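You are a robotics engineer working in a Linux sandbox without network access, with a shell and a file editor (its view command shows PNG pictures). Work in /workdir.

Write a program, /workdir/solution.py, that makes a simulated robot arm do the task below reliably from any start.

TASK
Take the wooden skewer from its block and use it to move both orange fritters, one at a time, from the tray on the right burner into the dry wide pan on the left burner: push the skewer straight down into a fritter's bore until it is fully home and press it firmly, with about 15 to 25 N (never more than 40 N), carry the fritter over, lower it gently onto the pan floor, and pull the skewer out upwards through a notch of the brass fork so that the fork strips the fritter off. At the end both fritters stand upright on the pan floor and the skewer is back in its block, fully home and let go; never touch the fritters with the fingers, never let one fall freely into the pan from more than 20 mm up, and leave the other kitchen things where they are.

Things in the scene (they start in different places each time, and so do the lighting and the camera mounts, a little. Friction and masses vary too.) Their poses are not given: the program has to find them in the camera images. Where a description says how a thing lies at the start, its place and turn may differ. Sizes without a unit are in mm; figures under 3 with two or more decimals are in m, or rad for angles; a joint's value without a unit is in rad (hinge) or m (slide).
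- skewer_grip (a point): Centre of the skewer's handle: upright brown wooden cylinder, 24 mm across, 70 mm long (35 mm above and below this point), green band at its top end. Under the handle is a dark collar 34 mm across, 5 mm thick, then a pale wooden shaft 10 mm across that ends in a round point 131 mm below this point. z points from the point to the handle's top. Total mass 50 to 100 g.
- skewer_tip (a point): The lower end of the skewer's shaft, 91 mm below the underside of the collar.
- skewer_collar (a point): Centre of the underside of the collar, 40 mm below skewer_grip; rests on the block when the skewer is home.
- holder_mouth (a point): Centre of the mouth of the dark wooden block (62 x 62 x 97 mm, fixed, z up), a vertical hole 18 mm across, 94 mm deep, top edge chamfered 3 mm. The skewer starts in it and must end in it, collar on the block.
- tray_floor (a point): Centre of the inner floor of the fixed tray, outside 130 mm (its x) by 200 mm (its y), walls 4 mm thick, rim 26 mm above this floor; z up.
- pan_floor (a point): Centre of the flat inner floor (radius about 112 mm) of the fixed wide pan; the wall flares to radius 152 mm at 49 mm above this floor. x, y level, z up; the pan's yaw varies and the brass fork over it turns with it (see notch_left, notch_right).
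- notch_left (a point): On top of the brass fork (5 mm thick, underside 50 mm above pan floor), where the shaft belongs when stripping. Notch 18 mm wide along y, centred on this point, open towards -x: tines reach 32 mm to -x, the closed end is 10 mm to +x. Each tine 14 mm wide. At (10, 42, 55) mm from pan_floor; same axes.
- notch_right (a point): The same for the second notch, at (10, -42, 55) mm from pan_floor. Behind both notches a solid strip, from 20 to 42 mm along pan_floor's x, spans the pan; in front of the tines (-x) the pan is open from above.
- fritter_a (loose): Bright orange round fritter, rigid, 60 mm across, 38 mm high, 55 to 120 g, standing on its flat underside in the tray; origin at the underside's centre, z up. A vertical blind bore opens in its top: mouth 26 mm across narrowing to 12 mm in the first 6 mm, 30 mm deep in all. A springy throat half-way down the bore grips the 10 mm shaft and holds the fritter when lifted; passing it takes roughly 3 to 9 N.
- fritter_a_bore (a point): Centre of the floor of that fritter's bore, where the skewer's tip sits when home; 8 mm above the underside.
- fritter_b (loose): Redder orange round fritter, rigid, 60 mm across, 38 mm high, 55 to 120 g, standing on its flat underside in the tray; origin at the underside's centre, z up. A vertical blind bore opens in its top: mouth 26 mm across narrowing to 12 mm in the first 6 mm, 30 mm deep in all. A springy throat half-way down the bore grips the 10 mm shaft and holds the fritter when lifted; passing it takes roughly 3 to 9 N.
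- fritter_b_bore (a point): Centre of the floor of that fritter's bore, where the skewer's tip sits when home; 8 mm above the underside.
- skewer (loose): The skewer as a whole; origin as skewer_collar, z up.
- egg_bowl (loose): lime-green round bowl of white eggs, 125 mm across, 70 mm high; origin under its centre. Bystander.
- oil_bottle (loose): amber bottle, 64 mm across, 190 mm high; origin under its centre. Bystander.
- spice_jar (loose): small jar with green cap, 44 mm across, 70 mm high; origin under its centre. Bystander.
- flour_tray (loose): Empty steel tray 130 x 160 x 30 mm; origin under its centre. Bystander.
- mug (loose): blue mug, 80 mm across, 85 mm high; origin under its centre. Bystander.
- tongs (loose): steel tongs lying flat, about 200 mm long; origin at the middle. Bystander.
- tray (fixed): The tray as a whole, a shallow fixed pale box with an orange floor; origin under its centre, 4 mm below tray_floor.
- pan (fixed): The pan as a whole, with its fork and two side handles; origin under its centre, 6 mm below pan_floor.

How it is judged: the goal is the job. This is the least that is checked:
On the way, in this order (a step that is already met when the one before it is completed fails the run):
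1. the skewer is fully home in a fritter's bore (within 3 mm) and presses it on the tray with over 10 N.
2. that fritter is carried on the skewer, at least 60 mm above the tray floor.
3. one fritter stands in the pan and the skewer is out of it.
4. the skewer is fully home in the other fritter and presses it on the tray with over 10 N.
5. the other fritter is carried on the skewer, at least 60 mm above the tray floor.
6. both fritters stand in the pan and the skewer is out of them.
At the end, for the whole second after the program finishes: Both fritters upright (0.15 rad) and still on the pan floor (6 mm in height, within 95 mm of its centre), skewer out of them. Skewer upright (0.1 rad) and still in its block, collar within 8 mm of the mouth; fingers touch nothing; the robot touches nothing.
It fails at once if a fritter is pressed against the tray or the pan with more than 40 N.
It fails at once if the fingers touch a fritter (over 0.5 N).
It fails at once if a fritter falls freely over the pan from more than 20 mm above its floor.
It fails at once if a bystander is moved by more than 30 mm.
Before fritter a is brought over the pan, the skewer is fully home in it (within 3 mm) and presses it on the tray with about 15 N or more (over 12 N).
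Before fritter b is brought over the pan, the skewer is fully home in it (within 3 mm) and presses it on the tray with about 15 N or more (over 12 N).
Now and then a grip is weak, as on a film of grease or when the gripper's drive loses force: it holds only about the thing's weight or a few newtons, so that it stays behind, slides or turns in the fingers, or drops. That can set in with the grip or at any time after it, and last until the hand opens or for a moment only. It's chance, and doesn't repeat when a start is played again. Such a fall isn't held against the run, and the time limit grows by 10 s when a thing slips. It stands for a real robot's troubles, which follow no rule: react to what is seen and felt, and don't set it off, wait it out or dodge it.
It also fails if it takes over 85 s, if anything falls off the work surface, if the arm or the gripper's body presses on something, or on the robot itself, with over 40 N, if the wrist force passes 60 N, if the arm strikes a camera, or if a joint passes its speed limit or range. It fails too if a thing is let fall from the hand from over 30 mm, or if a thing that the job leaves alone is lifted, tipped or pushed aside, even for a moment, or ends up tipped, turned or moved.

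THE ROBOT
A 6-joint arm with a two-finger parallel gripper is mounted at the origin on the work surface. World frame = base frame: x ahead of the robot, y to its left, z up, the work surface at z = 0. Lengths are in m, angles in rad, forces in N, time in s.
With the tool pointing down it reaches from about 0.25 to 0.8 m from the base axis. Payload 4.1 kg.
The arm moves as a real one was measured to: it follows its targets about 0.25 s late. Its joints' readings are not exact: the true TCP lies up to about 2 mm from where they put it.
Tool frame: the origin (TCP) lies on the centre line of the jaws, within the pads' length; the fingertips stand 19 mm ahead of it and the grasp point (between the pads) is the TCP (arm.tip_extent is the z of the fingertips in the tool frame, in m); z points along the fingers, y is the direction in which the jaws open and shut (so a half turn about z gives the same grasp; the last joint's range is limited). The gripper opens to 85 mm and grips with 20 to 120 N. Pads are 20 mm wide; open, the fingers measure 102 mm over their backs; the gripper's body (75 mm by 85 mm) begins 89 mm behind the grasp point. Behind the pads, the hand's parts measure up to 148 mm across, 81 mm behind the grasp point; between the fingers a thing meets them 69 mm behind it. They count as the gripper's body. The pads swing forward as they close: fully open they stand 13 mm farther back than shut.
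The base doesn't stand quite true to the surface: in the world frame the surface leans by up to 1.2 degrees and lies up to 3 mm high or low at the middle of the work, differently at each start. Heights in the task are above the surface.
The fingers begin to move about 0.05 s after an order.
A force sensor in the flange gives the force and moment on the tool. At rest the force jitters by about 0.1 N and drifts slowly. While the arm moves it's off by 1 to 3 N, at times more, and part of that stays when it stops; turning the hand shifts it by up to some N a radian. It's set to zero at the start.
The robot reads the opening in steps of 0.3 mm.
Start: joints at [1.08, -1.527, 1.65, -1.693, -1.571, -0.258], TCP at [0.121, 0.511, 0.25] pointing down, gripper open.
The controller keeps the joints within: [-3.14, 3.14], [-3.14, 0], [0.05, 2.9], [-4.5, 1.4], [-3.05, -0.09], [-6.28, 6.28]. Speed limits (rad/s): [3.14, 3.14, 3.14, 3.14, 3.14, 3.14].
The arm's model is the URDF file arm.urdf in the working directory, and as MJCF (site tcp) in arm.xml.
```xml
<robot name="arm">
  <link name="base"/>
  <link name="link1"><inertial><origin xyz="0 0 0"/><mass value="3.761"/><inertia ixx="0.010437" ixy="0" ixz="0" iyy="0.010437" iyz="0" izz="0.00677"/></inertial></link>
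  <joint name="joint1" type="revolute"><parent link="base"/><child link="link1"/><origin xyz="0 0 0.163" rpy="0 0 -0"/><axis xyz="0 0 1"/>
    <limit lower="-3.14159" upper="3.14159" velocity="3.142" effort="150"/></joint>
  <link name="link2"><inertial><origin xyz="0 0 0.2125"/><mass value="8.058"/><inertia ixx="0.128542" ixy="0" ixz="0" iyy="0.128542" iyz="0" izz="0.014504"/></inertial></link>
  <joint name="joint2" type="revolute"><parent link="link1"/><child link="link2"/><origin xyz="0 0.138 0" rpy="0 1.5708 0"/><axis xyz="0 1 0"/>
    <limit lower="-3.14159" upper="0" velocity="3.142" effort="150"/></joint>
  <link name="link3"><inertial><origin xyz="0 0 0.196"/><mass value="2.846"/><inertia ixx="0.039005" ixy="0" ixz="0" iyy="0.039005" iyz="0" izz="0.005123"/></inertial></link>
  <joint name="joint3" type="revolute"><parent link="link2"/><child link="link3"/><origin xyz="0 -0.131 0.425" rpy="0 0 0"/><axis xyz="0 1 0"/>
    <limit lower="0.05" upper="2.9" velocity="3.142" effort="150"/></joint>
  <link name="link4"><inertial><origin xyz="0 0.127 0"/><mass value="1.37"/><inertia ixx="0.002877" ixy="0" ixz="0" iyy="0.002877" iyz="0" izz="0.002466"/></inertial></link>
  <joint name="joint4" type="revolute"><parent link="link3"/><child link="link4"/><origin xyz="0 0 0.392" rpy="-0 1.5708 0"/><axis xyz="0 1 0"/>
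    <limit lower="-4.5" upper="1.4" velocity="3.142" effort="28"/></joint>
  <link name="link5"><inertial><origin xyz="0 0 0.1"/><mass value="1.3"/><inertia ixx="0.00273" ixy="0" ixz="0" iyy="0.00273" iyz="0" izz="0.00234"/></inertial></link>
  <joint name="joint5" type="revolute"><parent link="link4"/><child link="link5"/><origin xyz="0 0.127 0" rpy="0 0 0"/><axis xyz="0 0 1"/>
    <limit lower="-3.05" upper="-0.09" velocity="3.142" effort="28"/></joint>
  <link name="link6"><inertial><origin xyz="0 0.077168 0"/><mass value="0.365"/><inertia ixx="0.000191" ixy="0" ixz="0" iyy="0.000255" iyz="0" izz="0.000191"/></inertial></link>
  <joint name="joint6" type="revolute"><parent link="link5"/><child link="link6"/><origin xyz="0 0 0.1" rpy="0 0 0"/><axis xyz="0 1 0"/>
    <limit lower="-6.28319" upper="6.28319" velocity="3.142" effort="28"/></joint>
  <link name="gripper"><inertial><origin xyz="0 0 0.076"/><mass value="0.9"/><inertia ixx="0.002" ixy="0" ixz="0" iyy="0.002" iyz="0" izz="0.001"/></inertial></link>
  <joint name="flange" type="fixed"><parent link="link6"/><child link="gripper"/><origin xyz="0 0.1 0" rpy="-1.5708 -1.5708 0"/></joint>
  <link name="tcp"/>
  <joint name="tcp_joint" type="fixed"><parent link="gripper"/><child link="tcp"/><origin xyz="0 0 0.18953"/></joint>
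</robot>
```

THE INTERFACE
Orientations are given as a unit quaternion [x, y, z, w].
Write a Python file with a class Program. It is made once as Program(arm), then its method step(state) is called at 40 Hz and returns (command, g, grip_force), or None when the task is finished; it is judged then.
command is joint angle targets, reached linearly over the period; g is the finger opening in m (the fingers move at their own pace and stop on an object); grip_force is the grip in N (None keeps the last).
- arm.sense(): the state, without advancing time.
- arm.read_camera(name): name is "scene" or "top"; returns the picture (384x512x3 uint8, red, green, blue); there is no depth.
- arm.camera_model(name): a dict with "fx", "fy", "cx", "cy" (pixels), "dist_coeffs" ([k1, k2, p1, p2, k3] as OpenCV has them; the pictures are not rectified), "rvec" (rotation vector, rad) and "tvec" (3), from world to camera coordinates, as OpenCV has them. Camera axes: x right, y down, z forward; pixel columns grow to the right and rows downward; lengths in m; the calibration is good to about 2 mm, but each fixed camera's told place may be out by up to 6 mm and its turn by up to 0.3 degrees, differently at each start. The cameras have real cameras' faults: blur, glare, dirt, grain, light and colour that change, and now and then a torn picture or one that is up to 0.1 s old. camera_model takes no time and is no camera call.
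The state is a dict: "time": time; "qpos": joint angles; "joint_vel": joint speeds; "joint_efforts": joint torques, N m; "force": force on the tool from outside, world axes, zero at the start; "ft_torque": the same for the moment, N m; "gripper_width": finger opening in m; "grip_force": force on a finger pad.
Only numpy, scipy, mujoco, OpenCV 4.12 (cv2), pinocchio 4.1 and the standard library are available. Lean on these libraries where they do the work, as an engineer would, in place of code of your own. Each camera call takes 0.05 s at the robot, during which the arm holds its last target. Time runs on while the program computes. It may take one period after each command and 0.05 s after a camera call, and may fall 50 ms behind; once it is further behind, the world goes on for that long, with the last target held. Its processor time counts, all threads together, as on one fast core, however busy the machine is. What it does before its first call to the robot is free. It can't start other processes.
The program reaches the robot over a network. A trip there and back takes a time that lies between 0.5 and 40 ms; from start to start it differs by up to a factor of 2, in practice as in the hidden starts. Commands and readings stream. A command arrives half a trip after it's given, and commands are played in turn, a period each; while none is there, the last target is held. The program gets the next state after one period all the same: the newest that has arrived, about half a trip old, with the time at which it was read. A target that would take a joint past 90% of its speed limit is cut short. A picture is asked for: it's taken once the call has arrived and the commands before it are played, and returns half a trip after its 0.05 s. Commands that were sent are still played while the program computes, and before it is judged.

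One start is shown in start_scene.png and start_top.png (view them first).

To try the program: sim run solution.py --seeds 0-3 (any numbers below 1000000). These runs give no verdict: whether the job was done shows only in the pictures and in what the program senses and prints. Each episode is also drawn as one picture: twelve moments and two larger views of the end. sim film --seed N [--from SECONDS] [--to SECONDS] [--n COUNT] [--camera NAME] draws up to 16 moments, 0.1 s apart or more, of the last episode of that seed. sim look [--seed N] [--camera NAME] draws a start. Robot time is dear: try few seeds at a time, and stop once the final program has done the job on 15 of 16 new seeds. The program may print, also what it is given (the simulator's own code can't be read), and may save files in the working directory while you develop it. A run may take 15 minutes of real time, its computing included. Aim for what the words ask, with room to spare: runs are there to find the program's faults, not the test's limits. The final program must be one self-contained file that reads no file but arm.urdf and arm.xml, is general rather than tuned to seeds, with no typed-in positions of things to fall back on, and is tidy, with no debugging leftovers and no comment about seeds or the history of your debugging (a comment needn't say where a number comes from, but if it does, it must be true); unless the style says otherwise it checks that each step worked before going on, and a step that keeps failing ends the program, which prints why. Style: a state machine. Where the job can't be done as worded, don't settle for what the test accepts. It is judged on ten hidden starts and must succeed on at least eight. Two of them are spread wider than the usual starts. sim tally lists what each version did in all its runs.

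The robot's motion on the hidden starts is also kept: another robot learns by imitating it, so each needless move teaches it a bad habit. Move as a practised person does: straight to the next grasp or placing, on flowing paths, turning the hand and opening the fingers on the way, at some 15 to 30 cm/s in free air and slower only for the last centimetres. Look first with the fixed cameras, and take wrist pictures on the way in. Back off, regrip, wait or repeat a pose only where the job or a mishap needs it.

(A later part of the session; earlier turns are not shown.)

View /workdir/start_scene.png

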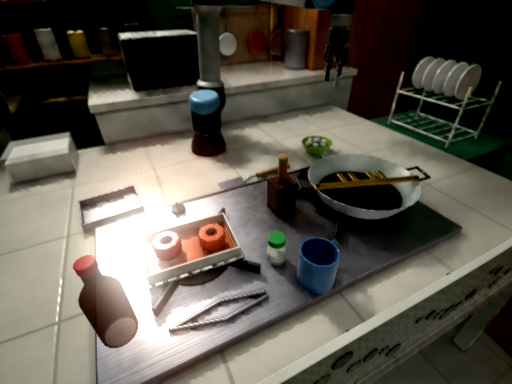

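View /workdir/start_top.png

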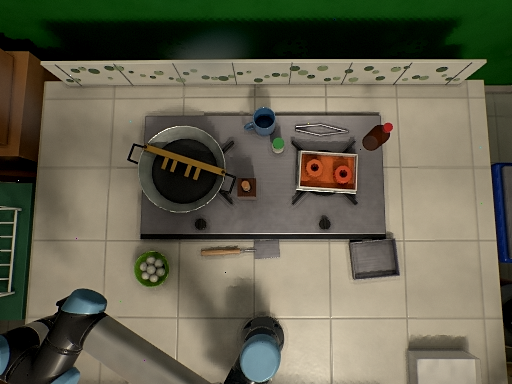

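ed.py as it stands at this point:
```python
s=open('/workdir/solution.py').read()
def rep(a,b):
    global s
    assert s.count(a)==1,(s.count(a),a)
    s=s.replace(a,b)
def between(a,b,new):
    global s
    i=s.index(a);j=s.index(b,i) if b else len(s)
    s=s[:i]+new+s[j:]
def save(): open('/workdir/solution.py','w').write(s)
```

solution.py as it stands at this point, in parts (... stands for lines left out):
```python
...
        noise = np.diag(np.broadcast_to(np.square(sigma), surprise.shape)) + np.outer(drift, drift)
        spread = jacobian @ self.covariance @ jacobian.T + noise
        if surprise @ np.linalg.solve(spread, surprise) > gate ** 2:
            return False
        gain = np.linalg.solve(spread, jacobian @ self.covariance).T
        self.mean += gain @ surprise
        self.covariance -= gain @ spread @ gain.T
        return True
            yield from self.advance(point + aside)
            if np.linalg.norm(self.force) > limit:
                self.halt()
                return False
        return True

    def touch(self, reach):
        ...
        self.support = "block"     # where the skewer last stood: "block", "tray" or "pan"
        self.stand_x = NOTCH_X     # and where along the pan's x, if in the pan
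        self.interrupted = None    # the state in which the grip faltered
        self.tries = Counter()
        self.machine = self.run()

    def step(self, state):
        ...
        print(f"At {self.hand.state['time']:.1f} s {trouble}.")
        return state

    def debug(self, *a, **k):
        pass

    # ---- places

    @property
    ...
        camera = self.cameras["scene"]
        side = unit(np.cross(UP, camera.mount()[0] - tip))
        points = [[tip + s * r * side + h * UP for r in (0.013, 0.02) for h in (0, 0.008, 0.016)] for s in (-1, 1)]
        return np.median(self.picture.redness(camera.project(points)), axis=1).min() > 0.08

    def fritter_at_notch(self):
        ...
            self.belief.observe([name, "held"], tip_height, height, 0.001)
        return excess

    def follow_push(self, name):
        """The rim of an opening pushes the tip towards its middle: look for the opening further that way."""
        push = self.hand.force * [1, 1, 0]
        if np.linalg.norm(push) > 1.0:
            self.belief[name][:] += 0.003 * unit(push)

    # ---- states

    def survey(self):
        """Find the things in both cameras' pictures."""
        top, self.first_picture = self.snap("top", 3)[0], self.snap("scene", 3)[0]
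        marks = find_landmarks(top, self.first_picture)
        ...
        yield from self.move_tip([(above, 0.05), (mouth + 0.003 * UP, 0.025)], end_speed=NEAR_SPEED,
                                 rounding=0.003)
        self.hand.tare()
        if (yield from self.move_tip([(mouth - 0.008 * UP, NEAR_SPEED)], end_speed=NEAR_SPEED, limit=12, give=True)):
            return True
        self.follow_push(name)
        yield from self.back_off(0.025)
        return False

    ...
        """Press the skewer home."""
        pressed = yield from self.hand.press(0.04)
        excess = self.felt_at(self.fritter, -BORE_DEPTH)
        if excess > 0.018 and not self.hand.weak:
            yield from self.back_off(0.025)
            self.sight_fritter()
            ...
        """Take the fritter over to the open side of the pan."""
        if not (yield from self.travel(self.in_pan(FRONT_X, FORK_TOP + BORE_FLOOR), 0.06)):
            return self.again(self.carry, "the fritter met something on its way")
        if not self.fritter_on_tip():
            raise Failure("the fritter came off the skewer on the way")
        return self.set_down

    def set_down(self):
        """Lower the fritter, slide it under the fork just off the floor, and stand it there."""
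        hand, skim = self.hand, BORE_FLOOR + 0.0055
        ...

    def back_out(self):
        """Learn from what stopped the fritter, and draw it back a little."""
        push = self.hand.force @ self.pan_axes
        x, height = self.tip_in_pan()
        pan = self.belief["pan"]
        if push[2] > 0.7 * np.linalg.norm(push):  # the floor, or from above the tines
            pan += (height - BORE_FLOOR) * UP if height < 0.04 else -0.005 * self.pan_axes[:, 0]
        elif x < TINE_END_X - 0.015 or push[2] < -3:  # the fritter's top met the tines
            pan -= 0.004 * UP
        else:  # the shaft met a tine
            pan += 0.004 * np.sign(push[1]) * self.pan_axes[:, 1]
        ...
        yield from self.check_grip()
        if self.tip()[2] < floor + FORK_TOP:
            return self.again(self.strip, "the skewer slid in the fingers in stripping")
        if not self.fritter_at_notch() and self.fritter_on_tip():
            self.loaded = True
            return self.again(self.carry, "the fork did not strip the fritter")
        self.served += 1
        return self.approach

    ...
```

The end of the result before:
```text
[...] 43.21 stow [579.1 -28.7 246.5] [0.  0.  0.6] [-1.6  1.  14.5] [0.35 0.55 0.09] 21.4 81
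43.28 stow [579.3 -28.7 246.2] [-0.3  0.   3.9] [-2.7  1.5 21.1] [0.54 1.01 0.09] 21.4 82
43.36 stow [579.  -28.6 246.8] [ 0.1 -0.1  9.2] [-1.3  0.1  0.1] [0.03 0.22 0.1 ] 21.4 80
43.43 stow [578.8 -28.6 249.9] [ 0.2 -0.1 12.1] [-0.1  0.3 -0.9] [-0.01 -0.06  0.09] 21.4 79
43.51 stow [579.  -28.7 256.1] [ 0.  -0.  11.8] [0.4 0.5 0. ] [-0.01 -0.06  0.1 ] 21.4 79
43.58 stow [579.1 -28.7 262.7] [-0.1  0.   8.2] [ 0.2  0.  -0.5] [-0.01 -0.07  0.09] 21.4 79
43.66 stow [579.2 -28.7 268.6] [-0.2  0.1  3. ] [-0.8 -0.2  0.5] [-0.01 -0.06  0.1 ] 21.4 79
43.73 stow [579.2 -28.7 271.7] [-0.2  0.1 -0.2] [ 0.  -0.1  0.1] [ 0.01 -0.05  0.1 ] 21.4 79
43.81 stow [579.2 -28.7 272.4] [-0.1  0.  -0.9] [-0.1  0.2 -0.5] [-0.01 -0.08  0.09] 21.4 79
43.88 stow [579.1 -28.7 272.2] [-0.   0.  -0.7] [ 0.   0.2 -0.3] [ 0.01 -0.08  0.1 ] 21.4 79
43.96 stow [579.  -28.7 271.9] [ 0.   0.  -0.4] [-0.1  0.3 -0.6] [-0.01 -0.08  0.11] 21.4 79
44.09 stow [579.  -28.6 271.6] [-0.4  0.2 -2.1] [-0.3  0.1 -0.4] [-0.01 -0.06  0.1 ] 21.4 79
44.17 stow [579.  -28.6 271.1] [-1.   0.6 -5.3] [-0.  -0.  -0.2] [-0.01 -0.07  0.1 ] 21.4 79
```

```bash
cd /workdir; python - <<'E'
from ed import *
between("    def follow_push","    # ---- states","")
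between("        self.follow_push(name)","        return False\n\n    def spear",'''        push = self.hand.force
        yield from self.back_off(0.025)
        self.misses += 1
        if np.hypot(push[0], push[1]) > 0.25 * push[2]:  # on the slope, which pushes towards the middle
            mouth += 0.003 * unit(push * [1, 1, 0])
        else:  # on the flat: try to either side along the pads, where the tip's place is least well seen
            self.belief["held"][0] += 0.007 * self.misses * (-1) ** self.misses
''')
rep('''limit=12, give=True)):
            return True
''','''limit=12, give=True)):
            self.misses = 0
            return True
''')
rep('''        self.tries = Counter()
''','''        self.misses = 0            # of the mouth that the tip is to enter
        self.tries = Counter()
''')
rep("if excess > 0.018 and not self.hand.weak:","if excess > 0.018:")
rep('''        if not self.fritter_on_tip():
            raise Failure("the fritter came off the skewer on the way")
''','''        if not self.fritter_on_tip():
            yield from self.remeasure()
            if not self.fritter_on_tip():
                raise Failure("the fritter came off the skewer on the way")
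''')
rep("axis=1).min() > 0.08","axis=1).min() > 0.06")
rep('''        if not self.fritter_at_notch() and self.fritter_on_tip():
            self.loaded = True
            return self.again(self.carry, "the fork did not strip the fritter")
''','''        if not self.fritter_at_notch():
            if self.fritter_on_tip():
                self.loaded = True
                return self.again(self.carry, "the fork did not strip the fritter")
            print("The fritter is off the skewer, but cannot be made out under the fork.")
''')
save()
E
cat > strip.py <<'E'
import re
s=open('solution.py').read();open('sol_dbg.py','w').write(s)
s=s.replace("    def debug(self, *a, **k):\n        pass\n\n","");s=re.sub(r" *self\.debug\(.*\n","",s)
open('solution.py','w').write(s)
E
python strip.py; awk 'length>120{print FILENAME":"NR": "length}' solution.py; wc -l solution.py; sed -n '/^class Program/,$p' solution.py
```

```bash
cd /workdir; sed -n '1,/^class Program/p' solution.py | sed -n '1,75p;215,375p'
```

```text
solution.py:344: 132
solution.py:616: 121
solution.py:1096: 125
1174 solution.py
class Program:
    """The state machine. Each state is a generator method that returns the next state.

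    survey > reach > grasp > draw > twice (approach > spear > press > lift > carry > set_down > strip)
    > approach > stow > release. After a slip the skewer is stood on the nearest support and taken anew (regrip).
    """

    def __init__(self, arm):
        self.arm = arm
        self.cameras = {name: Camera(arm.camera_model(name)) for name in ("top", "scene")}
        points = dict.fromkeys(FRITTERS + ("pan", "block", "handle", "tip"), 3)
        self.belief = Belief({"top": 6, "scene": 6, "held": 4, **points})
        for name, camera in self.cameras.items():
            self.belief.reset(name, 0, [0.0035] * 3 + [0.0025] * 3)
            camera.correction = self.belief[name]  # a view, so that it follows the filter
        self.hand = None
        self.pan_axes = None
        self.first_picture = None  # from the scene camera
        self.picture = None        # its latest one
        self.served = 0            # fritters in the pan
        self.loaded = False        # a fritter is on the skewer
        self.support = "block"     # where the skewer last stood: "block", "tray" or "pan"
        self.stand_x = NOTCH_X     # and where along the pan's x, if in the pan
        self.interrupted = None    # the state in which the grip faltered
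        self.misses = 0            # of the mouth that the tip is to enter
        self.tries = Counter()
        self.machine = self.run()

    def step(self, state):
        self.hand = self.hand or Hand(state)
        self.hand.read(state)
        return self.hand.command() if next(self.machine, "end") != "end" else None

    def run(self):
        state = self.survey
        try:
            while state:
                try:
                    state = yield from state()
                except GripFaltered:
                    self.interrupted = state
                    state = self.again(self.steady, "the grip faltered")
                except SkewerLost:
                    state = self.again(self.regrip, "the skewer slipped out of the fingers")
            print("Done: both fritters are in the pan and the skewer is in its block.")
        except Failure as failure:
            print(f"Stopped: {failure}.")
            self.hand.halt()
            yield

    def again(self, state, trouble):
        """Go to a state that mends a trouble, unless that trouble keeps coming back."""
        self.tries[trouble, self.served] += 1
        if self.tries[trouble, self.served] >= MAX_TRIES:
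            raise Failure(f"{trouble}, {MAX_TRIES} times over")
        print(f"At {self.hand.state['time']:.1f} s {trouble}.")
        return state

    # ---- places

    @property
    def finished(self):
        return self.served == len(FRITTERS)

    @property
    def fritter(self):
        return FRITTERS[self.served]

    def in_pan(self, x, height):
        """A point in line with the notch that is used for the present fritter."""
        return self.belief["pan"] + self.pan_axes @ [x, NOTCH_Y * (1 - 2 * self.served), height]

    def tip_in_pan(self):
        """The tip's x and height in the pan's frame."""
        return ((self.tip() - self.belief["pan"]) @ self.pan_axes)[[0, 2]]

    def travel_height(self):
        """Of the tip."""
        return max(self.belief["block"][2], self.belief["pan"][2] + FORK_TOP) + CLEARANCE + BORE_FLOOR * self.loaded

    def grip_point(self):
        handle, tip = self.belief["handle"], self.belief["tip"]
        return handle + (HANDLE_TOP - GRIP_HEIGHT) * unit(tip - handle)

    def tip(self):
        """Where the tip of the held skewer is being sent."""
        return skewer_point(self.belief["held"], (self.hand.target, self.hand.target_rotation), -SHAFT_LENGTH)

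    def move_tip(self, legs, **options):
        """Move the tip along the legs, with the hand turned against any marked tilt of the skewer."""
        held = self.belief["held"]
        rotation = HAND_DOWN @ rotation_by([0, -held[3] if abs(held[3]) > 0.04 else 0, 0])
        offset = skewer_point(held, (np.zeros(3), rotation), -SHAFT_LENGTH)
        return self.hand.move([(point - offset, speed) for point, speed in legs], rotation=rotation, **options)

    def travel(self, gate, end_speed):
        """Take the tip up, over and down to the gate in one sweep. False if something was in the way."""
        start, height = self.tip(), self.travel_height()
        gate = gate + 0.015 * UP * self.hand.weak  # room for more sliding
        legs = [(gate, 0.12)]
        if np.linalg.norm((gate - start)[:2]) > 0.015:
            legs = [(at_height(start, max(height, start[2])), 0.2), (at_height(gate, height), TRAVEL_SPEED)] + legs
        self.hand.tare()
        if not (yield from self.move_tip(legs, end_speed=end_speed, rounding=0.04)):
            yield from self.back_off(0.03)
            return False
        yield from self.check_grip()
        return True

    def back_off(self, height):
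        """Lift the skewer off what stopped it, which may have moved it in the fingers."""
        yield from self.hand.move([(self.hand.target + height * UP, 0.08)], limit=np.inf)
        yield from self.remeasure()

    def lower_onto(self, z):
        """Lower the skewer straight down until it rests on something, which is due with the tip at z."""
        start = self.tip()
        legs = [(at_height(start, z + above), speed) for above, speed in ((0.012, 0.11), (0.003, NEAR_SPEED))
                if z + above < start[2]]
        self.hand.tare()
        if not legs or (yield from self.move_tip(legs, end_speed=TOUCH_SPEED, limit=10, give=True)):
            self.hand.tare()
            yield from self.hand.touch(0.012)

    # ---- looking and feeling

    def snap(self, name, count=1, **options):
        """A picture, and the time that its last frame shows."""
        frames = [self.arm.read_camera(name) for _ in range(count)]
        self.hand.read(self.arm.sense())
        return Picture(self.cameras[name], frames, **options), self.hand.state["time"] - 0.055

    def sight_wrist(self, name):
        """Correct a camera's mount from where it sees the wrist."""
        camera = self.cameras[name]
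        for _ in range(2):
            picture, time = self.snap(name, blue_edges=name == "top")
            point, earlier = (self.hand.kinematics.wrist_marks(self.hand.joints_at(t))[name]
                              for t in (time, time - 0.03))
            pixel, score = picture.locate(cap_shape if name == "top" else ring_shape, point, grid(7, 7, 1))
            drift = camera.project(point) - camera.project(earlier)
            if score > 0.75 and self.belief.observe([name], lambda c: camera.project(point, c), pixel, 0.6, drift, 4):
                return

    def match_held(self, tilts):
        """Take a scene picture and search it for the held skewer, over all slides and these turns.

        Returns the hand's pose, the best fitting pose in the fingers and the further shift in pixels.
        """
        self.picture, time = self.snap("scene")
        camera, pose, held = self.cameras["scene"], self.hand.pose_at(time), self.belief["held"]
        shape = loaded_shape if self.loaded else bare_shape
        slides, aside = (a.ravel() for a in np.meshgrid(np.arange(0.016, 0.096, 0.002) - held[2], np.arange(-2, 3)))
        doubt = 0.1 * (np.abs(slides) > 0.005) + 0.04 * np.abs(aside)
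        fits = []
        for tilt in tilts:
            turned = held + [tilt * held[2], 0, 0, tilt]
            collar, axes = skewer_in_hand(turned, pose)
            shifts = camera.project(collar - np.outer(slides, axes[:, 2])) - camera.project(collar)
            shifts[:, 0] += aside
            scores = self.picture.fit_skewer(shape, collar, axes, shifts) - doubt - 1.5 * abs(tilt)
            k = np.argmax(scores)
            fits.append((scores[k], turned + slides[k] * np.array([np.sin(turned[3]), 0, 1, 0]), aside[k]))
        _, found, sideways = max(fits, key=lambda fit: fit[0])
        outline = camera.outline(shape, *skewer_in_hand(found, pose))
        _, shift, score = self.picture.best([outline], np.array([[sideways, 0]]))
        return pose, found, shift

    def check_grip(self):
        """Glance at the skewer in passing, and refine its place sideways. Stop if it has moved in the fingers.

        A second picture settles a doubt, as one may be old or torn.
        """
        camera = self.cameras["scene"]
        for _ in range(2):
            pose, found, shift = self.match_held([0])
            if not -0.009 < found[2] - self.belief["held"][2] < 0.005:
                continue
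            collar, middle = camera.project(skewer_point(found, pose, np.array([0, -0.04])))
            across = unit((middle - collar)[::-1] * [1, -1])
            seen_at = lambda c, h: across @ camera.project(skewer_point(h, pose, -0.04), c)
            if self.belief.observe(["scene", "held"], seen_at, across @ (middle + shift), 0.7, gate=3):
                return
        yield from self.remeasure()

    def remeasure(self):
        """Stop, and find out how the skewer now sits in the fingers."""
        yield from self.hand.stay(0.35)
        _, found, _ = self.match_held([0, -0.06, 0.06, -0.12, 0.12, -0.2, 0.2])
        if np.any(np.abs(found - self.belief["held"])[2:] > [0.005, 0.03]):
            self.belief.reset("held", found, [0.002, 0.001, 0.002, 0.02])
            self.hand.weak = True

    def fritter_on_tip(self):
        """Whether the latest picture, taken over the pan, shows orange on both sides of the tip."""
        tip = skewer_point(self.belief["held"], self.hand.pose_at(self.hand.state["time"] - 0.055), -SHAFT_LENGTH)
        camera = self.cameras["scene"]
        side = unit(np.cross(UP, camera.mount()[0] - tip))
        points = [[tip + s * r * side + h * UP for r in (0.013, 0.02) for h in (0, 0.008, 0.016)] for s in (-1, 1)]
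        return np.median(self.picture.redness(camera.project(points)), axis=1).min() > 0.06

    def fritter_at_notch(self):
        """Whether the latest picture shows orange under the notch, where the first one showed none."""
        points = [arc(self.in_pan(NOTCH_X, h), 0.024, 6) for h in np.linspace(0.004, FRITTER_HEIGHT, 5)]
        pixels = self.cameras["scene"].project(points)
        share = np.mean(self.picture.redness(pixels) - self.first_picture.redness(pixels) > 0.05)
        return share > 0.1

    def sight_fritter(self):
        """Find the present fritter in the tray again, after it may have been pushed."""
        picture, _ = self.snap("scene", 2)
        pixel, _ = picture.locate(fritter_shape, self.belief[self.fritter], grid(5, 4, 1))
        self.belief.loosen(self.fritter, [0.003, 0.003, 0])
        self.belief.observe([self.fritter, "scene"], picture.camera.project, pixel, 0.7)

    def stand_skewer(self, lean):
        """Believe the skewer to stand on its support, with its handle off the upright by about lean."""
        if self.support == "block":
            name, offset, rise = "block", -SHAFT_LENGTH * UP, 0.0003
        elif self.support == "tray":
            name, offset, rise = self.fritter, -BORE_DEPTH * UP, 0.005
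        else:
            name, offset, rise = "pan", self.in_pan(self.stand_x, BORE_FLOOR) - self.belief["pan"], 0.006
        for end in ("tip", "handle"):
            self.belief.reset(end, self.belief[name], 0.5)
        self.belief.observe(["tip", name], np.subtract, offset, [0.0015, 0.0015, rise])
        self.belief.observe(["handle", "tip"], np.subtract, (HANDLE_TOP + SHAFT_LENGTH) * UP, [lean, lean, 0.0003])

    def sight_standing(self):
        """Find the skewer standing on its support. False if it is not there."""
        self.stand_skewer(0.004)
        picture, _ = self.snap("scene", 2)
        collar, shifts = self.belief["handle"] - HANDLE_TOP * UP, grid(7, 8, 0.5)
        scores = picture.fit_skewer(standing_shape, collar, np.eye(3), shifts) - 0.02 * np.linalg.norm(shifts, axis=1)
        middle = lambda handle, c: picture.camera.project(handle - 0.03 * UP, c)
        pixel = middle(self.belief["handle"], None) + shifts[np.argmax(scores)]
        return scores.max() > 1.55 and self.belief.observe(["handle", "scene"], middle, pixel, [0.6, 1.2], gate=4.5)

    def felt_at(self, name, height):
        """The tip should now rest this far above the named point. Returns how much higher it is."""
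        pose = self.hand.pose
        tip_height = lambda p, h: skewer_point(h, pose, -SHAFT_LENGTH)[2] - p[2]
        excess = tip_height(self.belief[name], self.belief["held"]) - height
        if abs(excess) < 0.007:
            self.belief.loosen(name, [0, 0, 0.002 if name == "pan" else 0.0005])
            self.belief.observe([name, "held"], tip_height, height, 0.001)
        return excess

    # ---- states

    def survey(self):
        """Find the things in both cameras' pictures."""
        top, self.first_picture = self.snap("top", 3)[0], self.snap("scene", 3)[0]
        marks = find_landmarks(top, self.first_picture)
        yield
        if marks is None:
            return self.again(self.survey, "the fritters, the fork and the block were not all found")
        belief = self.belief
        for name, mark in marks.items():
            belief.reset(name, mark.point, 0.05)
        belief.observe(FRITTERS, lambda a, b: (a - b)[2], 0, 0.001)
        for name, mark in marks.items():
            for view, sigma in (("top", 0.3), ("scene", 0.5)):
                if not belief.observe([name, view], self.cameras[view].project, mark.pixels[view], sigma, gate=5):
                    return self.again(self.survey, f"the cameras disagreed about the {name}")
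        self.pan_axes = turn(marks["pan"].yaw)
        return self.reach

    def reach(self):
        """Bring the open hand over the handle, and check both cameras against the wrist."""
        hand, grip = self.hand, self.belief["block"] + GRIP_HEIGHT * UP
        hand.opening = OPENING
        legs = [(grip + 0.105 * UP, TRAVEL_SPEED), (grip + 0.04 * UP, 0.15)]
        if not (yield from hand.move(legs, end_speed=0.04, rotation=HAND_DOWN, rounding=0.055)):
            raise Failure("the hand met something on its way to the skewer")
        self.sight_wrist("top")
        self.sight_wrist("scene")
        self.stand_skewer(0.002)
        return self.grasp

    def grasp(self):
        """Close on the handle of the standing skewer."""
        hand, belief, grip = self.hand, self.belief, self.grip_point()
        hand.tare()
        legs = [(grip + 0.06 * UP, 0.2)] if np.linalg.norm((grip - hand.target)[:2]) > 0.015 else []
        if not (yield from hand.move(legs + [(grip, 0.1)], rotation=HAND_DOWN, rounding=0.015, limit=10)):
            yield from hand.move([(hand.target + 0.02 * UP, 0.1)], limit=np.inf)
            return self.again(self.regrip, "the fingers ran into something at the handle")
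        if not (yield from hand.close()):
            return self.again(self.regrip, "the fingers did not get a firm hold of the handle")
        pose, ends = hand.pose, np.array([HANDLE_TOP, -SHAFT_LENGTH])
        misfit = lambda h, top, tip: ((skewer_point(h, pose, ends) - [top, tip]) @ pose[1])[:, [0, 2]]
        belief.reset("held", [0, 0, GRIP_HEIGHT, 0], [0.02, 0.001, 0.02, 0.2])
        belief.observe(["held", "handle", "tip"], misfit, np.zeros(4), 0.0005)
        belief["held"][2] -= PAD_CREEP
        if self.support == "pan":
            return self.strip if self.stand_x > 0 else self.set_down
        return self.press if self.support == "tray" else self.draw

    def draw(self):
        """Lift the skewer out of the block."""
        if not self.hand.weak:
            clear = at_height(self.tip(), self.belief["block"][2] + 0.008)
            if not (yield from self.move_tip([(clear, 0.2)], end_speed=0.16, limit=25)):
                return self.again(self.stow, "the skewer caught in the block")
            yield from self.check_grip()
        return self.again(self.stow, "the grip is too weak to take the skewer") if self.hand.weak else self.approach

    def approach(self):
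        """Take the bare skewer over the next bore; or over the block, at the end or for a new grip."""
        to_block = self.finished or self.hand.weak
        if not (yield from self.travel(self.belief["block" if to_block else self.fritter] + 0.022 * UP, 0.04)):
            return self.again(self.approach, "the skewer met something on its way")
        return self.stow if to_block else self.spear

    def enter(self, name):
        """Feed the tip slowly into the mouth of a bore or of the block. If it is stopped, lift it off again."""
        mouth = self.belief[name]
        if self.tip()[2] < mouth[2] - 0.003 and np.linalg.norm((self.tip() - mouth)[:2]) < 0.008:
            return True
        above = at_height(mouth, np.clip(self.tip()[2], mouth[2] + 0.008, mouth[2] + 0.012))
        yield from self.move_tip([(above, 0.05), (mouth + 0.003 * UP, 0.025)], end_speed=NEAR_SPEED,
                                 rounding=0.003)
        self.hand.tare()
        if (yield from self.move_tip([(mouth - 0.008 * UP, NEAR_SPEED)], end_speed=NEAR_SPEED, limit=12, give=True)):
            self.misses = 0
            return True
        push = self.hand.force
        yield from self.back_off(0.025)
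        self.misses += 1
        if np.hypot(push[0], push[1]) > 0.25 * push[2]:  # on the slope, which pushes towards the middle
            mouth += 0.003 * unit(push * [1, 1, 0])
        else:  # on the flat: try to either side along the pads, where the tip's place is least well seen
            self.belief["held"][0] += 0.007 * self.misses * (-1) ** self.misses
        return False

    def spear(self):
        """Run the tip down the bore."""
        self.support = "tray"
        if not (yield from self.enter(self.fritter)):
            self.sight_fritter()
            return self.again(self.spear, "the tip missed the bore")
        depth = max(0, self.tip()[2] - (self.belief[self.fritter][2] - BORE_DEPTH + 0.003))
        yield from self.move_tip([(self.tip() - depth * UP, NEAR_SPEED)], end_speed=TOUCH_SPEED, limit=13, give=True)
        return self.press

    def press(self):
        """Press the skewer home."""
        pressed = yield from self.hand.press(0.04)
        excess = self.felt_at(self.fritter, -BORE_DEPTH)
        if excess > 0.018:
            yield from self.back_off(0.025)
            self.sight_fritter()
            return self.again(self.spear, "the tip stopped short of the bore's floor")
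        if not pressed or abs(excess) > 0.007 or self.hand.weak:
            return self.again(self.regrip, "the skewer was not firm in the fingers for pressing")
        self.loaded = True
        return self.lift

    def lift(self):
        """Lift the fritter out of the tray, and see that it comes along."""
        if not self.hand.weak:
            if not (yield from self.move_tip([(self.tip() + 0.07 * UP, 0.2)], end_speed=0.16, limit=30)):
                raise Failure("the fritter caught on something in the tray")
            yield from self.check_grip()
        if self.hand.weak:
            yield from self.lower_onto(self.belief[self.fritter][2] - BORE_DEPTH)
            return self.again(self.regrip, "the grip is too weak to lift the fritter")
        lifted = skewer_point(self.belief["held"], self.hand.pose, BORE_DEPTH - SHAFT_LENGTH)
        in_tray, on_skewer = (self.picture.locate(fritter_shape, mouth, grid(2, reach, 1))[1]
                              for mouth, reach in ((self.belief[self.fritter], 2), (lifted, 7)))
        if in_tray > on_skewer + 0.2:
            self.loaded = False
            self.sight_fritter()
            return self.again(self.approach, "the fritter stayed in the tray")
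        return self.carry

    def carry(self):
        """Take the fritter over to the open side of the pan."""
        if not (yield from self.travel(self.in_pan(FRONT_X, FORK_TOP + BORE_FLOOR), 0.06)):
            return self.again(self.carry, "the fritter met something on its way")
        if not self.fritter_on_tip():
            yield from self.remeasure()
            if not self.fritter_on_tip():
                raise Failure("the fritter came off the skewer on the way")
        return self.set_down

    def set_down(self):
        """Lower the fritter, slide it under the fork just off the floor, and stand it there."""
        hand, skim = self.hand, BORE_FLOOR + 0.0055
        x, height = self.tip_in_pan()
        self.support, self.stand_x = "pan", x
        legs = [(self.in_pan(FRONT_X, skim + 0.008), 0.09)] if height > skim + 0.008 else []
        legs.append((self.in_pan(FRONT_X if legs else x, skim), NEAR_SPEED))
        slide = [(TINE_END_X - 0.010, skim, 0.07), (TINE_END_X + 0.005, skim, 0.035), (NOTCH_X - 0.001, skim - 0.0025, 0.06)]
        legs += [(self.in_pan(to_x, to_height), speed) for to_x, to_height, speed in slide if to_x > x]
        hand.tare()
        if not (yield from self.move_tip(legs, rounding=0.008, limit=8)) and self.tip_in_pan()[0] < 0:
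            return self.again(self.back_out, "the fritter was stopped on its way under the fork")
        self.stand_x = self.tip_in_pan()[0]
        hand.tare()
        touched = yield from hand.touch(0.012)
        if not touched or abs(self.felt_at("pan", BORE_FLOOR)) > 0.007 or hand.weak:
            return self.again(self.regrip, "the skewer was not firm in the fingers for stripping")
        return self.strip

    def back_out(self):
        """Learn from what stopped the fritter, and draw it back a little."""
        push = self.hand.force @ self.pan_axes
        x, height = self.tip_in_pan()
        pan = self.belief["pan"]
        if push[2] > 0.7 * np.linalg.norm(push):  # the floor, or from above the tines
            pan += (height - BORE_FLOOR) * UP if height < 0.04 else -0.005 * self.pan_axes[:, 0]
        elif x < TINE_END_X - 0.015 or push[2] < -3:  # the fritter's top met the tines
            pan -= 0.004 * UP
        else:  # the shaft met a tine
            pan += 0.004 * np.sign(push[1]) * self.pan_axes[:, 1]
        back = self.in_pan(max(FRONT_X, x - 0.015), max(BORE_FLOOR + 0.0055, height * (height > 0.04) + 0.01))
        yield from self.move_tip([(back, 0.06)], limit=np.inf)
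        yield from self.remeasure()
        return self.set_down

    def strip(self):
        """Pull the skewer up through the notch, and see that the fritter stays behind."""
        start, floor = self.tip(), self.belief["pan"][2]
        legs = [(at_height(start, floor + h), speed) for h, speed in ((0.042, 0.045), (0.075, 0.16))
                if floor + h > start[2]] or [(start, 0.1)]
        self.loaded = False
        if not (yield from self.move_tip(legs, end_speed=0.16, limit=30)):
            raise Failure("the skewer stuck under the fork")
        yield from self.check_grip()
        if self.tip()[2] < floor + FORK_TOP:
            return self.again(self.strip, "the skewer slid in the fingers in stripping")
        if not self.fritter_at_notch():
            if self.fritter_on_tip():
                self.loaded = True
                return self.again(self.carry, "the fork did not strip the fritter")
            print("The fritter is off the skewer, but cannot be made out under the fork.")
        self.served += 1
        return self.approach

    def stow(self):
        """Put the skewer into the block."""
        self.support = "block"
        if not (yield from self.enter("block")):
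            return self.again(self.stow, "the tip missed the block's hole")
        yield from self.lower_onto(self.belief["block"][2] - SHAFT_LENGTH)
        if self.felt_at("block", -SHAFT_LENGTH) > 0.015:
            yield from self.back_off(0.01)
            return self.again(self.stow, "the skewer did not go home in the block")
        return self.release if self.finished else self.regrip

    def release(self):
        """Let go, lift the hand clear and see that the skewer stands in the block."""
        yield from self.hand.open()
        clear = at_height(self.hand.target, self.belief["block"][2] + HANDLE_TOP + 0.045)
        yield from self.hand.move([(clear, 0.2)], limit=30)
        if not (self.sight_standing() or self.sight_standing()):
            raise Failure("the skewer is not seen in its block at the end")

    def steady(self):
        """See how the skewer sits after the grip has faltered, and take up the interrupted state from there."""
        yield from self.remeasure()
        return self.interrupted

    def regrip(self):
        """Open the hand and find the skewer where it stands, to take it anew."""
        yield from self.hand.open(OPENING - 0.005)
        for _ in range(MAX_TRIES):
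            if self.sight_standing():
                return self.release if self.finished and self.support == "block" else self.grasp
            yield from self.hand.stay(0.2)
        raise Failure(f"the skewer has fallen and does not stand upright at the {self.support}")
```

```text
"""Move two fritters from the tray into the pan with a skewer.

The things are found by fitting their outlines to the edges in both fixed cameras' pictures. A Kalman
filter holds their places, the errors of the cameras' mounts and the skewer's pose in the fingers; it
is fed with those fits, with sightings of the robot's own wrist and with touches. A state machine
(Program) does the job and checks each step by force, finger opening and a glance at the skewer.
"""
from collections import Counter, deque

import cv2
import mujoco
import numpy as np
from scipy.ndimage import maximum_filter
from scipy.optimize import approx_fprime
from scipy.spatial.transform import Rotation

cv2.setNumThreads(1)

UP = np.array([0.0, 0.0, 1.0])
PERIOD = 0.025

# The things' sizes, in m. Heights on the skewer count from the underside of its collar.
HANDLE_RADIUS, HANDLE_TOP, GREEN_BAND = 0.012, 0.075, 0.067
COLLAR_RADIUS, COLLAR_THICKNESS = 0.017, 0.005
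SHAFT_RADIUS, SHAFT_LENGTH = 0.005, 0.091
BLOCK_HALF, BLOCK_HEIGHT = 0.031, 0.097
FRITTER_RADIUS, FRITTER_HEIGHT = 0.030, 0.038
MOUTH_RADIUS, BORE_DEPTH = 0.013, 0.030
BORE_FLOOR = FRITTER_HEIGHT - BORE_DEPTH
# The pan's sizes, in the frame of its floor.
RIM_RADIUS, FORK_TOP = 0.152, 0.055
NOTCH_X, NOTCH_Y, TINE_END_X, STRIP_X = 0.010, 0.042, -0.022, (0.020, 0.042)
TINES_Y = [(c + s - 0.007, c + s + 0.007) for c in (-NOTCH_Y, NOTCH_Y) for s in (-0.016, 0.016)]
# The wrist as the cameras see it: its blue cap (centre in link5's frame) and its silver ring (behind the TCP).
CAP_RADIUS, CAP_CENTRE = 0.038, np.array([-0.0023, -0.0413, 0.0985])
RING_RADIUS, RING_BEHIND = 0.037, (0.1985, 0.2385)

HAND_DOWN = np.diag([1.0, -1.0, -1.0])  # jaws along y: the scene camera looks between the fingers
GRIP_HEIGHT = 0.036                     # of the TCP on the skewer
PAD_CREEP = 0.001                       # the pads slide this far down the handle as they tighten
GRIP_FORCE, SLIP_GRIP_FORCE, OPENING = 80.0, 120.0, 0.060
PRESS_FORCE = 20.0
TRAVEL_SPEED, ACCELERATION = 0.28, 0.7
NEAR_SPEED, TOUCH_SPEED = 0.018, 0.007  # where a rigid contact may come, and where it is due
LEAD = 0.14                             # s by which targets run ahead, to take up half of the arm's lag
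LEVER = 0.30                            # from the force sensor to the skewer's shaft
CLEARANCE = 0.045                       # of the load over the block and the fork
FRONT_X = TINE_END_X - FRITTER_RADIUS - 0.010  # where in the pan a fritter comes down, clear of the tines
FRITTERS = ("fritter 1", "fritter 2")
MAX_TRIES = 4


class Failure(Exception):
    """The job cannot go on; the message says why."""


class GripFaltered(Exception):
    """The grip has just weakened, or the handle has begun to slide."""


class SkewerLost(Exception):
    """The fingers have closed on nothing."""


def unit(v):
    return v / np.linalg.norm(v)


def rotation_by(vector):
    return cv2.Rodrigues(np.asarray(vector, float))[0]


def turn(yaw):
    return rotation_by(yaw * UP)

        ray = rotation.T @ np.append(xy, 1.0)
        return centre + ray * (z - centre[2]) / ray[2]

    def outline(self, shape, origin, rotation=np.eye(3)):
        """A shape's strokes in pixels."""
        eye = rotation.T @ (self.mount()[0] - origin)
        return self.project(origin + np.array(shape(eye)) @ rotation.T)


def grid(reach_u, reach_v, step):
    """Pixel shifts round zero."""
    u, v = (step * np.arange(-round(r / step), round(r / step) + 1) for r in (reach_u, reach_v))
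    return np.stack(np.meshgrid(u, v), -1).reshape(-1, 2)


class Picture:
    """The mean of some frames of one camera, white-balanced, and how well outlines fit its edges."""

    def __init__(self, camera, frames, blue_edges=False):
        self.camera = camera
        image = np.mean(frames, axis=0, dtype=np.float32)
        sample = image[192::4, ::4].reshape(-1, 3)
        unclipped = sample[sample.max(axis=1) <= max(245, np.percentile(sample.max(axis=1), 20))]
        gains = (128 / np.maximum(np.median(unclipped, axis=0), 20)).astype(np.float32)
        self.image = np.minimum(image * gains, 255 * gains.min())  # burnt-out parts stay white
        soft = cv2.GaussianBlur(cv2.sqrt(self.image + 10), (0, 0), 0.6)
        if blue_edges:
            soft = soft[..., 2] - soft[..., 0]
        self.slopes = [cv2.Sobel(soft, cv2.CV_32F, dx, 1 - dx, ksize=1) for dx in (1, 0)]

    def fit(self, outline, shifts):
        """A mean of the colour steps across the outline's strokes, for each shift of it."""
        along = np.gradient(outline, axis=1).astype(np.float32)
        along /= np.linalg.norm(along, axis=-1, keepdims=True) + 1e-9
        where = (outline.reshape(1, -1, 2) + shifts[:, None]).astype(np.float32)
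        du, dv = (cv2.remap(s, where, None, cv2.INTER_CUBIC).reshape(len(shifts), *outline.shape[:2], -1)
                  for s in self.slopes)
        step = (np.einsum("nspc,sp->nsc", du, along[..., 1]) - np.einsum("nspc,sp->nsc", dv, along[..., 0]))
        return np.sqrt(np.linalg.norm(step, axis=-1) / len(STROKE) + 0.2).mean(axis=1)

    def best(self, outlines, shifts):
        """The index of the outline that fits best, its shift to a fraction of a pixel, and its score."""
        scores = np.array([self.fit(outline, shifts) for outline in outlines])
        index, k = np.unravel_index(np.argmax(scores), scores.shape)
        fine = shifts[k] + grid(0.6, 0.6, 0.2)
        scores = self.fit(outlines[index], fine)
        return index, fine[np.argmax(scores)], scores.max()

    def locate(self, shape, origin, shifts, rotation=np.eye(3)):
        """The pixel at which the shape's origin is seen, and the fit's score."""
        _, shift, score = self.best([self.camera.outline(shape, origin, rotation)], shifts)
        return self.camera.project(origin) + shift, score

    def redness(self, pixels):
        """How far red exceeds green at these pixels."""
        where = pixels.reshape(1, -1, 2).astype(np.float32)
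        colours = cv2.remap(self.image, where, None, cv2.INTER_LINEAR)[0]
        return ((colours[:, 0] - colours[:, 1]) / (colours.sum(axis=1) + 40)).reshape(pixels.shape[:-1])

    def fit_skewer(self, shape, collar, axes, shifts):
        """For each shift, the outline's fit, with a bonus where the handle looks brown with a green band."""
        facing = unit(np.cross(axes[:, 2], np.cross(self.camera.mount()[0] - collar, axes[:, 2])))
        heights = [0.025, 0.035, 0.045, 0.055, GREEN_BAND - 0.001, GREEN_BAND + 0.001]
        pixels = self.camera.project(collar + HANDLE_RADIUS * facing + np.outer(heights, axes[:, 2]))
        redness = np.clip(self.redness(pixels + shifts[:, None]), -0.08, 0.15)
        colour = redness[:, :4].mean(axis=1) - redness[:, 4:].mean(axis=1)
        return self.fit(self.camera.outline(shape, collar, axes), shifts) + 4 * np.minimum(colour, 0.1)


class PlanView:
    """The top picture redrawn on a level grid over the arm's reach, for finding things by colour."""

    CELL, HEIGHT, CORNER, SHAPE = 0.004, 0.10, np.array([0.16, -0.56]), (180, 280)

    def __init__(self, picture):
        nodes = np.stack(np.meshgrid(*(np.arange(0, n + 1, 4) for n in self.SHAPE), indexing="ij"), -1)
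        pixels = picture.camera.project(self.point(nodes)).astype(np.float32)
        rows, columns = np.indices(self.SHAPE, dtype=np.float32) / 4
        where = cv2.remap(pixels, columns, rows, cv2.INTER_LINEAR)
        red, green, blue = cv2.split(cv2.remap(picture.image, where, None, cv2.INTER_LINEAR))
        total = red + green + blue + 40
        self.brightness = np.log(2 * red + green + 40)
        self.brownness = (2 * red - green - blue) / total
        self.yellowness = (np.minimum(red, green) - blue - 0.5 * np.abs(red - green)) / total
        self.points = self.point(np.moveaxis(np.indices(self.SHAPE), 0, -1))

    def point(self, cells):
        xy = self.CORNER + self.CELL * cells
        return np.concatenate([xy, np.full(xy.shape[:-1] + (1,), self.HEIGHT)], -1)

    def kernel(self, inside, reach, yaw=0.0):
        """Weights that average over a region, given as inside(x, y)."""
        n = int(reach / self.CELL) + 1
        x, y = np.mgrid[-n:n + 1, -n:n + 1] * self.CELL
        mask = inside(np.cos(yaw) * x + np.sin(yaw) * y, np.cos(yaw) * y - np.sin(yaw) * x)
        return (mask / mask.sum()).astype(np.float32)

    def ring(self, layer, inner, outer):
        inside = lambda x, y: (np.hypot(x, y) >= inner) & (np.hypot(x, y) <= outer)
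        return cv2.filter2D(layer, -1, self.kernel(inside, outer))

    def peaks(self, scores, count, taken=()):
        """The best places, as (point, score), apart from each other and from the taken (point, radius)."""
        taken, found = list(taken), []
        for _ in range(count):
            for point, radius in taken:
                scores = np.where(np.linalg.norm((self.points - point)[..., :2], axis=-1) < radius, -1, scores)
            cell = np.unravel_index(np.argmax(scores), scores.shape)
            found.append((self.points[cell], scores[cell]))
            taken = [(self.points[cell], 0.05)]
        return found

    def bores(self, taken):
        """Small spots that are darker than everything round them, amid orange."""
        patch = lambda x, y: np.hypot(x - 0.021, y) < 0.007
        around = np.min([cv2.filter2D(self.brightness, -1, self.kernel(patch, 0.03, yaw))
                         for yaw in np.arange(8) * np.pi / 4], axis=0)
        orange = self.ring(np.clip(self.brownness / 0.12, 0, 1), 0.015, 0.045)
        return self.peaks((around - self.ring(self.brightness, 0, 0.009)) * orange ** 2, 2, taken)

    def fork(self):
        """The point, score and yaw at which the fork's shape best matches what is yellow and bright."""
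        def brass(x, y):
            tines = np.any([(y > a) & (y < b) for a, b in TINES_Y], axis=0) & (x > TINE_END_X)
            return (x < STRIP_X[1]) & (np.abs(y) < 0.14) & (tines | (x > STRIP_X[0]))

        def beside(x, y):
            return (x > -0.035) & (x < 0.06) & (np.abs(y) < 0.12) & ~brass(x, y)

        yellow = np.clip(self.yellowness, 0, 0.1) + 0.12 * np.clip(self.brightness - cv2.blur(self.brightness, (13, 13)), -0.2, 0.2)
        found = []
        for yaw in np.radians(np.arange(-80, 81, 4)):
            scores = cv2.filter2D(yellow, -1, self.kernel(brass, 0.15, yaw) - self.kernel(beside, 0.15, yaw))
            found.append(self.peaks(scores, 1)[0] + (yaw,))
        return max(found, key=lambda f: f[1])

    def brown_patches(self, taken):
        """Places that are browner, over the block's width, than what is round them."""
        brown = np.clip(self.brownness - cv2.blur(np.clip(self.brownness, -0.1, 0.1), (51, 51)), 0, 0.1)
        return self.peaks(self.ring(brown, 0, 0.032) - self.ring(brown, 0.046, 0.058), 3, taken)


class Landmark:
    """A thing found in the top picture: its origin, its yaw, and the pixel where each camera sees the origin."""

    def __init__(self, shape, top, point, yaw=0.0, yaw_reach=0.0, reach=1.5):
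        self.shape, self.top, self.point, self.yaw, self.yaw_reach = shape, top, point, yaw, yaw_reach
        self.pixels, self.scores = {}, {}
        self.fit_from_above(yaw_reach, reach)

    def fit_from_above(self, yaw_reach, reach=0.75):
        camera = self.top.camera
        yaws = self.yaw + np.radians(np.unique(np.linspace(-yaw_reach, yaw_reach, 13)))
        outlines = [camera.outline(self.shape, self.point, turn(yaw)) for yaw in yaws]
        index, shift, self.scores["top"] = self.top.best(outlines, grid(reach, reach, 0.75))
        self.yaw, self.pixels["top"] = yaws[index], camera.project(self.point) + shift
        self.point = camera.point_seen(self.pixels["top"], self.point[2])

    def side_outline(self, scene, z):
        """Its outline in the scene picture, if it stands at height z on the top camera's ray."""
        return scene.camera.outline(self.shape, self.top.camera.point_seen(self.pixels["top"], z), turn(self.yaw))
```

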